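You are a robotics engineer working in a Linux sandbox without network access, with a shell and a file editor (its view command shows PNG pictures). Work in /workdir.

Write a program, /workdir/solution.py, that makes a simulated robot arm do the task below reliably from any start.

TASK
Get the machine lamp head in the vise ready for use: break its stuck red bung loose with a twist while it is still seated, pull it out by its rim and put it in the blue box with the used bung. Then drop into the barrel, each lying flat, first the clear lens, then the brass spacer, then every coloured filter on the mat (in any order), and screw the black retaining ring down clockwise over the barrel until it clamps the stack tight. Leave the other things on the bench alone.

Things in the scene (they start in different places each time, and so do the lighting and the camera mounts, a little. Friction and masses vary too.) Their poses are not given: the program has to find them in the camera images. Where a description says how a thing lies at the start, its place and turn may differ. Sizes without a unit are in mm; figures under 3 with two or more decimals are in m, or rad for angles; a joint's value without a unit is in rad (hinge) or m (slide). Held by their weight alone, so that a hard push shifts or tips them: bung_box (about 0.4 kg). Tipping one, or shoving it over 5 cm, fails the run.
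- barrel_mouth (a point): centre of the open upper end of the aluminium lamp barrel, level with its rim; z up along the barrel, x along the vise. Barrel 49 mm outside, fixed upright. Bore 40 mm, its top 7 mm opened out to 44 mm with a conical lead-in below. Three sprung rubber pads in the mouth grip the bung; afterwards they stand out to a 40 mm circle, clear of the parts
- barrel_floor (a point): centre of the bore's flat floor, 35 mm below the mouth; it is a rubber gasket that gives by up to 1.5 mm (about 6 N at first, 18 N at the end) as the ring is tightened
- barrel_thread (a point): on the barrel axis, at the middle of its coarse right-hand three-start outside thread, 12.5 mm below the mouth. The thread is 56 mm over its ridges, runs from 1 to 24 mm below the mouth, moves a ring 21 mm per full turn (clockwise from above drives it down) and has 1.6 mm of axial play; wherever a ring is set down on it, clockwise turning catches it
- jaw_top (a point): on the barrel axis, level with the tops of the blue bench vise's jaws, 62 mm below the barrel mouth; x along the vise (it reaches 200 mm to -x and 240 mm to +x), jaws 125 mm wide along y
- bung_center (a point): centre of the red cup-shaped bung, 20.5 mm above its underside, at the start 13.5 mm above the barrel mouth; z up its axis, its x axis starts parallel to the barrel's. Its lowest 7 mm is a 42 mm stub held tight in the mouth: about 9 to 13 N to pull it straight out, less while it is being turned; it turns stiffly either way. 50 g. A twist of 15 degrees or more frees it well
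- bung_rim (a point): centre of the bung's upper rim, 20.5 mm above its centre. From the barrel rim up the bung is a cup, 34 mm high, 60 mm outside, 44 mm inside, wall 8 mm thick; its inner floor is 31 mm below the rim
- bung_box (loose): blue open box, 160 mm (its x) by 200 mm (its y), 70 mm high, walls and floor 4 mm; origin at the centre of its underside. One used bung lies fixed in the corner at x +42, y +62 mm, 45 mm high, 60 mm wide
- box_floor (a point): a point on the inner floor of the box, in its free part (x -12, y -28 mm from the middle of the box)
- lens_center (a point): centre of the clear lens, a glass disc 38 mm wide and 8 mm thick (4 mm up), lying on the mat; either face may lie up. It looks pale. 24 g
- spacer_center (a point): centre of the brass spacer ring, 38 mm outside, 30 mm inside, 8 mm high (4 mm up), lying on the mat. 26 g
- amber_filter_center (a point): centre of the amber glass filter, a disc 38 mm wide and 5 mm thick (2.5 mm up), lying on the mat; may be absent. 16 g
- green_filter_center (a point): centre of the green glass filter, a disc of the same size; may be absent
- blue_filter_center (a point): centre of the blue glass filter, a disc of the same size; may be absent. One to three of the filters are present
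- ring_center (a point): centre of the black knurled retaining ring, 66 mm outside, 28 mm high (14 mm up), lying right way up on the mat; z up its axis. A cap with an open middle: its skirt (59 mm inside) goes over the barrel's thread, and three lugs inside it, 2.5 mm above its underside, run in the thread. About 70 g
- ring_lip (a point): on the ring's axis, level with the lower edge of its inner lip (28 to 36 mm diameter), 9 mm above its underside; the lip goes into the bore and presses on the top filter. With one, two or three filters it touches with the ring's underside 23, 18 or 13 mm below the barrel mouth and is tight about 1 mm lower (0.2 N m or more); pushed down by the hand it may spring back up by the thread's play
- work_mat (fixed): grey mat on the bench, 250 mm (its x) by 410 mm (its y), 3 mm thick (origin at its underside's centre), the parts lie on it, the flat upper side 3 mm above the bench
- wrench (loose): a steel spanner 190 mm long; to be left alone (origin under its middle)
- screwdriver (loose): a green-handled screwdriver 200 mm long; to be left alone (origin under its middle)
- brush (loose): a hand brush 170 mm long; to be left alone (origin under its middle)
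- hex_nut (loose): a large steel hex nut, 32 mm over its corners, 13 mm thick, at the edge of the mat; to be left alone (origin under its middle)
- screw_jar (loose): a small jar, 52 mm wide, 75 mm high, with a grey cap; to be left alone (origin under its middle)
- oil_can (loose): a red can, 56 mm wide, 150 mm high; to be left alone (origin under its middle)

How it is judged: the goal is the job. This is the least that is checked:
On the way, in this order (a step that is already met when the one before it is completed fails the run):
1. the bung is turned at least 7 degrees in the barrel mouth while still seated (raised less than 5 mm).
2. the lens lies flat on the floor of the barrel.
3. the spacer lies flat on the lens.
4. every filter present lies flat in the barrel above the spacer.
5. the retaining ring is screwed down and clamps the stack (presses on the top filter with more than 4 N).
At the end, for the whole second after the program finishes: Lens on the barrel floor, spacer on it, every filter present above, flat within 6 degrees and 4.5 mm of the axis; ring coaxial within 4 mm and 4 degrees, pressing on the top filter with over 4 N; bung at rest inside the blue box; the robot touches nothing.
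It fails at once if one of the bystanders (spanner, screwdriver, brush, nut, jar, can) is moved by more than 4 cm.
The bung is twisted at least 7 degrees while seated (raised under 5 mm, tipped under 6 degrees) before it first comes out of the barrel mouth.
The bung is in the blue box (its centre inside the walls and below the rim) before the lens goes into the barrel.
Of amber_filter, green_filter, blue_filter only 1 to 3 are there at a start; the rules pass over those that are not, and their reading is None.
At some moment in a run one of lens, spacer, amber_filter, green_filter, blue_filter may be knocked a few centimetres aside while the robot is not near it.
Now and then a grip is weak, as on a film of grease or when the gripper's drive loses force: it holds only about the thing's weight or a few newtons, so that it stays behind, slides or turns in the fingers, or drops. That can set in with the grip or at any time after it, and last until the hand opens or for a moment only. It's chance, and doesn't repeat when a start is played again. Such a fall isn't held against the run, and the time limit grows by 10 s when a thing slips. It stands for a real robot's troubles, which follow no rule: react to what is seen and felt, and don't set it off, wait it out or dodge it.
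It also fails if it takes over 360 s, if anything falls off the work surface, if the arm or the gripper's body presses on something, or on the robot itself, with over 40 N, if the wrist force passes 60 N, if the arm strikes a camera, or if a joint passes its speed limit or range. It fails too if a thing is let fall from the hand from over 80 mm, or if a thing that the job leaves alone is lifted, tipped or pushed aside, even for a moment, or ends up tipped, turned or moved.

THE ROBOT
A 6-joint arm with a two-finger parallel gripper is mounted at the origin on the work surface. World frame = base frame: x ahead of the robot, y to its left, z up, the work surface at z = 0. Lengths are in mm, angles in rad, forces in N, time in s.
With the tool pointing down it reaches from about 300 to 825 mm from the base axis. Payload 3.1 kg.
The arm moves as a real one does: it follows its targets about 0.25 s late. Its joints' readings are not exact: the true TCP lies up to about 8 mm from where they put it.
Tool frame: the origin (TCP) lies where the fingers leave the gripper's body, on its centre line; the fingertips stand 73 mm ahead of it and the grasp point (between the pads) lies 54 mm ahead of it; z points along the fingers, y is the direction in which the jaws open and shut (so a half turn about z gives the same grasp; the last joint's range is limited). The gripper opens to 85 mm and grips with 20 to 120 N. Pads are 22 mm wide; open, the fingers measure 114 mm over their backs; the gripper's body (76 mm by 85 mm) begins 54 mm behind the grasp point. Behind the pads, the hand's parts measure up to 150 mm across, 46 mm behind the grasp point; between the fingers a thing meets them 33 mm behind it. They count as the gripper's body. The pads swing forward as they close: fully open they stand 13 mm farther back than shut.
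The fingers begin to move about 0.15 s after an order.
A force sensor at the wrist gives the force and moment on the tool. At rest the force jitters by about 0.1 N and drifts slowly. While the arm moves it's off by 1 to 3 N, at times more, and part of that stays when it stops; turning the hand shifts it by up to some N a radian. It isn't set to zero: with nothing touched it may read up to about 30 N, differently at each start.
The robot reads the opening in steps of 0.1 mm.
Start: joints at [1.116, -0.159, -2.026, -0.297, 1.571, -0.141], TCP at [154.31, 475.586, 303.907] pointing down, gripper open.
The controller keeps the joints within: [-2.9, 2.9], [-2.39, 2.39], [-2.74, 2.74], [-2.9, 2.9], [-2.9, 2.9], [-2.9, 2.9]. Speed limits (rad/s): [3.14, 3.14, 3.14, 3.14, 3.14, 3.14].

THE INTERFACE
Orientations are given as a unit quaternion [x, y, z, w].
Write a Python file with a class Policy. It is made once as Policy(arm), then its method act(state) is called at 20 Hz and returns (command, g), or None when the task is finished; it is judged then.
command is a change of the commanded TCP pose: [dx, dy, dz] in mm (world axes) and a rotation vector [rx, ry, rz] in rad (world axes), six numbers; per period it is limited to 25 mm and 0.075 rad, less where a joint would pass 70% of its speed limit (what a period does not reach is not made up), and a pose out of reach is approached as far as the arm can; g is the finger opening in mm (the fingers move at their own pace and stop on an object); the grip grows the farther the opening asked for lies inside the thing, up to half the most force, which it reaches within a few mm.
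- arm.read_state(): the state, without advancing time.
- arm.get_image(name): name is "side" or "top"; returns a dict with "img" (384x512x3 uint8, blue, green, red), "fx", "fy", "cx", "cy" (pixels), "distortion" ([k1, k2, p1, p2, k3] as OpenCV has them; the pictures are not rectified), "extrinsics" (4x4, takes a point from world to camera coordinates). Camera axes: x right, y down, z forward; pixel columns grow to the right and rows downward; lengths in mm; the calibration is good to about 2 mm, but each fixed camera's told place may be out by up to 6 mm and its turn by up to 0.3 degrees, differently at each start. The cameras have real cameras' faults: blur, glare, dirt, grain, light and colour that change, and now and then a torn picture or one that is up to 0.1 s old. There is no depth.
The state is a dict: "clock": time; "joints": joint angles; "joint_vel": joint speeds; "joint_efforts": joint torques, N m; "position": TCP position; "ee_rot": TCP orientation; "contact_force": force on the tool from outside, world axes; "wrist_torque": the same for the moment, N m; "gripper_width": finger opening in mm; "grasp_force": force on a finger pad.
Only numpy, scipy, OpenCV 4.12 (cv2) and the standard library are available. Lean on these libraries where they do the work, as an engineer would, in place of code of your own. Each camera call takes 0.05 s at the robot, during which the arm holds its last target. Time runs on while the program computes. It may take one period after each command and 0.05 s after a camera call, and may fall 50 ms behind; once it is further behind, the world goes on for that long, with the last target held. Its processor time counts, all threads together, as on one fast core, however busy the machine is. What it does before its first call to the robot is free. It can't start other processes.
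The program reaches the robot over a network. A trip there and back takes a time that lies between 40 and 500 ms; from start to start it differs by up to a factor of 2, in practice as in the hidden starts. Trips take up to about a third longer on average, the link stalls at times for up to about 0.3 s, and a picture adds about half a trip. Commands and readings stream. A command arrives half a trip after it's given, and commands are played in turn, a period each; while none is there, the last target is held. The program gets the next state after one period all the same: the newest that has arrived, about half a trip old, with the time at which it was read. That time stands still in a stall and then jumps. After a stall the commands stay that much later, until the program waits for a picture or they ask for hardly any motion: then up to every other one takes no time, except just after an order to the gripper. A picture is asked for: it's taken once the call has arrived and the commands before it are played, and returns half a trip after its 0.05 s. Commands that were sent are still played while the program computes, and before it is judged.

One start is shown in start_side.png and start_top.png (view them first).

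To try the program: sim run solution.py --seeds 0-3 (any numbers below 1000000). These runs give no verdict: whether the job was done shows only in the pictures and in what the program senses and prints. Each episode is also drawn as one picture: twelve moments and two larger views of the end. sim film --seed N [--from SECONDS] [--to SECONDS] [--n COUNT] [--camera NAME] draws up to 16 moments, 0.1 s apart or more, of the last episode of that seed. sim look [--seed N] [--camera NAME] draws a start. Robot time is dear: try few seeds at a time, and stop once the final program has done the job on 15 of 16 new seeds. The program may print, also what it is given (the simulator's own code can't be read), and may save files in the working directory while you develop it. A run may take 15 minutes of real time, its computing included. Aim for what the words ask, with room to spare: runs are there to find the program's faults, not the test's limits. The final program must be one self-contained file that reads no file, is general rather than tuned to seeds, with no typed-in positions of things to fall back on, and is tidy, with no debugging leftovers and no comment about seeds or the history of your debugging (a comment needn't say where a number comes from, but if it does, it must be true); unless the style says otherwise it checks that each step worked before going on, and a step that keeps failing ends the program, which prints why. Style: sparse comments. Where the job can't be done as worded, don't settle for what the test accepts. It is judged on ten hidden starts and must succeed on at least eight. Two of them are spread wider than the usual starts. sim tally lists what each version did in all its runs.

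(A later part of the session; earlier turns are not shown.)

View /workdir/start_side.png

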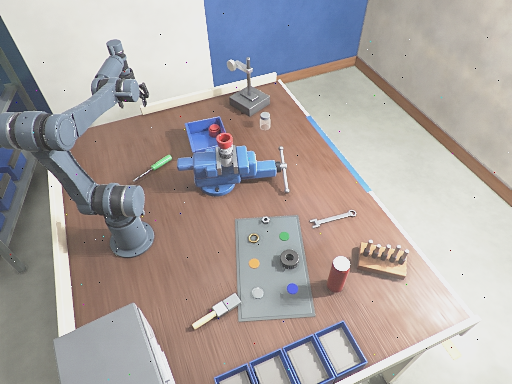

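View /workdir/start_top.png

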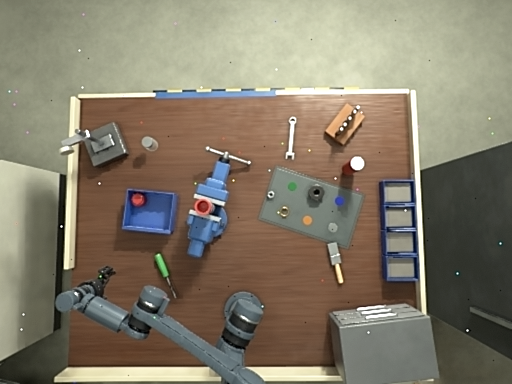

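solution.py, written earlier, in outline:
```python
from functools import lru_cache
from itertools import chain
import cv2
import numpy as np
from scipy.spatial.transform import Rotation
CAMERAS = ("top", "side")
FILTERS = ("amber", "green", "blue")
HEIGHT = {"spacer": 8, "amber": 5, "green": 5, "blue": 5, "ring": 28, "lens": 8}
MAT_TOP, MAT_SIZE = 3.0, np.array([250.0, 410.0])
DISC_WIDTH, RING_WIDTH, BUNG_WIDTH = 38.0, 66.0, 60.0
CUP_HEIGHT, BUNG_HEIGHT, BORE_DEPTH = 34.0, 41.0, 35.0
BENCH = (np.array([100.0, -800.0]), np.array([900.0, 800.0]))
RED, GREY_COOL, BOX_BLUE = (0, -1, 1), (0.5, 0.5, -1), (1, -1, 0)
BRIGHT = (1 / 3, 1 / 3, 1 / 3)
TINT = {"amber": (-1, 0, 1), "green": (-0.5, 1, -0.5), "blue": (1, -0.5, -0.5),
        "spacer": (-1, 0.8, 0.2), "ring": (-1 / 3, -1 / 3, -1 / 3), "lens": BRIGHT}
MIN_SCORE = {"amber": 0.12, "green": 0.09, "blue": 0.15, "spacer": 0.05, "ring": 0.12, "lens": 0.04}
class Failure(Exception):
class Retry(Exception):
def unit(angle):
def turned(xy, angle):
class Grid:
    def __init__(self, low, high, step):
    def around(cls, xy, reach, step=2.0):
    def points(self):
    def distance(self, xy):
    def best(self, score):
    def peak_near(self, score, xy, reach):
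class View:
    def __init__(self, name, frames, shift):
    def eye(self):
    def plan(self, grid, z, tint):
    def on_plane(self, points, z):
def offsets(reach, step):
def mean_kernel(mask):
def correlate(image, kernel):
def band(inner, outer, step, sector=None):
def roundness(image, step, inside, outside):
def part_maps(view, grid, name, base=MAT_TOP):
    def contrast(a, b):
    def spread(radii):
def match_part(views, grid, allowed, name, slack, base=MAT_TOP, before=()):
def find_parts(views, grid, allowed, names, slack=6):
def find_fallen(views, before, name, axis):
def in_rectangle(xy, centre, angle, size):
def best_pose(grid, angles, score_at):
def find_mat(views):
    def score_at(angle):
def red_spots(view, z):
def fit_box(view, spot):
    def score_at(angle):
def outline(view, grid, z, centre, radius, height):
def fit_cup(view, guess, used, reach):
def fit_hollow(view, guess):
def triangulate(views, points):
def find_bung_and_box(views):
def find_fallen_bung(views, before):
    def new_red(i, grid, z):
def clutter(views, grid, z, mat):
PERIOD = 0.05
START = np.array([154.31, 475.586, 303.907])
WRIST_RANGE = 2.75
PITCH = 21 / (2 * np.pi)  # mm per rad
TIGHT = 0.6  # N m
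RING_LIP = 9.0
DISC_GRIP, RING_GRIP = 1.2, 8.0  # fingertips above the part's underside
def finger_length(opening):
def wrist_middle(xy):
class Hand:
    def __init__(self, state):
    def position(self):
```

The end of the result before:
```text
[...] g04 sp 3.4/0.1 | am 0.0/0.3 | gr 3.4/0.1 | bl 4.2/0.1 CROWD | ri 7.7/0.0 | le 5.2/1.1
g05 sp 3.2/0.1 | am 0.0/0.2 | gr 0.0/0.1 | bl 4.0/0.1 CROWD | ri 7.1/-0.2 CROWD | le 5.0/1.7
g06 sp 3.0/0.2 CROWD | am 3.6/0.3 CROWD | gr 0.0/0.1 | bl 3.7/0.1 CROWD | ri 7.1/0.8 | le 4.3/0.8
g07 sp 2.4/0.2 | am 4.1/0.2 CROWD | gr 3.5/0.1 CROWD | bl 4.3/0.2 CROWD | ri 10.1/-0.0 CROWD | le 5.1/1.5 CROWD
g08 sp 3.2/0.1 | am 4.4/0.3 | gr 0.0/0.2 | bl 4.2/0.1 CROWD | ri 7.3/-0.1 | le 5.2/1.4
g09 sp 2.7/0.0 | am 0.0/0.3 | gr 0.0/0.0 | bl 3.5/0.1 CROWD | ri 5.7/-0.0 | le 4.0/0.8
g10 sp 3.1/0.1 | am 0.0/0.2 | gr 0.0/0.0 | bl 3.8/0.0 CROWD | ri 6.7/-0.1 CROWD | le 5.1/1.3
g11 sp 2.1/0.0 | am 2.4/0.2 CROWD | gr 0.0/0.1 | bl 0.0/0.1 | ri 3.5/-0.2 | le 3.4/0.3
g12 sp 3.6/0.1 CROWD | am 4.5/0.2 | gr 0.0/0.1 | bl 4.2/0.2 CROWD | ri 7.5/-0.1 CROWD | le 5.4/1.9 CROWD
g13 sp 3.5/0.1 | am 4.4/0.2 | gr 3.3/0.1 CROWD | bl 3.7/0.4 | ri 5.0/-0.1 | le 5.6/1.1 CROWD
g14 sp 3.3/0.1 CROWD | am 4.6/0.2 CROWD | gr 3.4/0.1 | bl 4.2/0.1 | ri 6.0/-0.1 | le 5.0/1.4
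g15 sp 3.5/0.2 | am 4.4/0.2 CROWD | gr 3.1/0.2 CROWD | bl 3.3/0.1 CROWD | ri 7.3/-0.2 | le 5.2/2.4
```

```bash
cd /workdir; cat > tv4.py <<'E'
import pickle,glob,time,sys
from solution import *
T=[]
for f in sorted(glob.glob('data/g*.pkl')):
    ims,log=pickle.load(open(f,'rb'))
    class A:
        k=0
        def get_image(s,n): s.k+=1; return ims[(s.k-1)%6][1]
    p=Policy(A());p.hand=Hand(log[-1])
    for _ in p.survey():pass
    g=Grid.around(p.mat[0],330)
    im=np.uint8(np.clip(np.dstack([np.exp(p.views[0].plan(g,9,e))-12 for e in np.eye(3)]),0,255)).copy()
    lo,hi=p.obstacles(g,'lens',3)
    im[lo]=im[lo]//2+np.uint8([0,127,127]); im[hi]=im[hi]//2+np.uint8([127,0,127])
    a=in_rectangle(g.points(),*p.mat,MAT_SIZE-40)
    for m,xy in p.parts.items(): a&=g.distance(xy)>(44 if m=='ring' else 26)
    s,c=match_part(p.views,g,a,'lens',6)
    if s>1: cv2.circle(im,tuple(np.int32((c[0]-g.low)/2)),12,(0,0,255))
    T.append(im)
cv2.imwrite('/tmp/a.png',np.vstack([np.hstack(T[i:i+4]) for i in range(0,16,4)]))
E
python3 tv4.py
```

View /tmp/a.png

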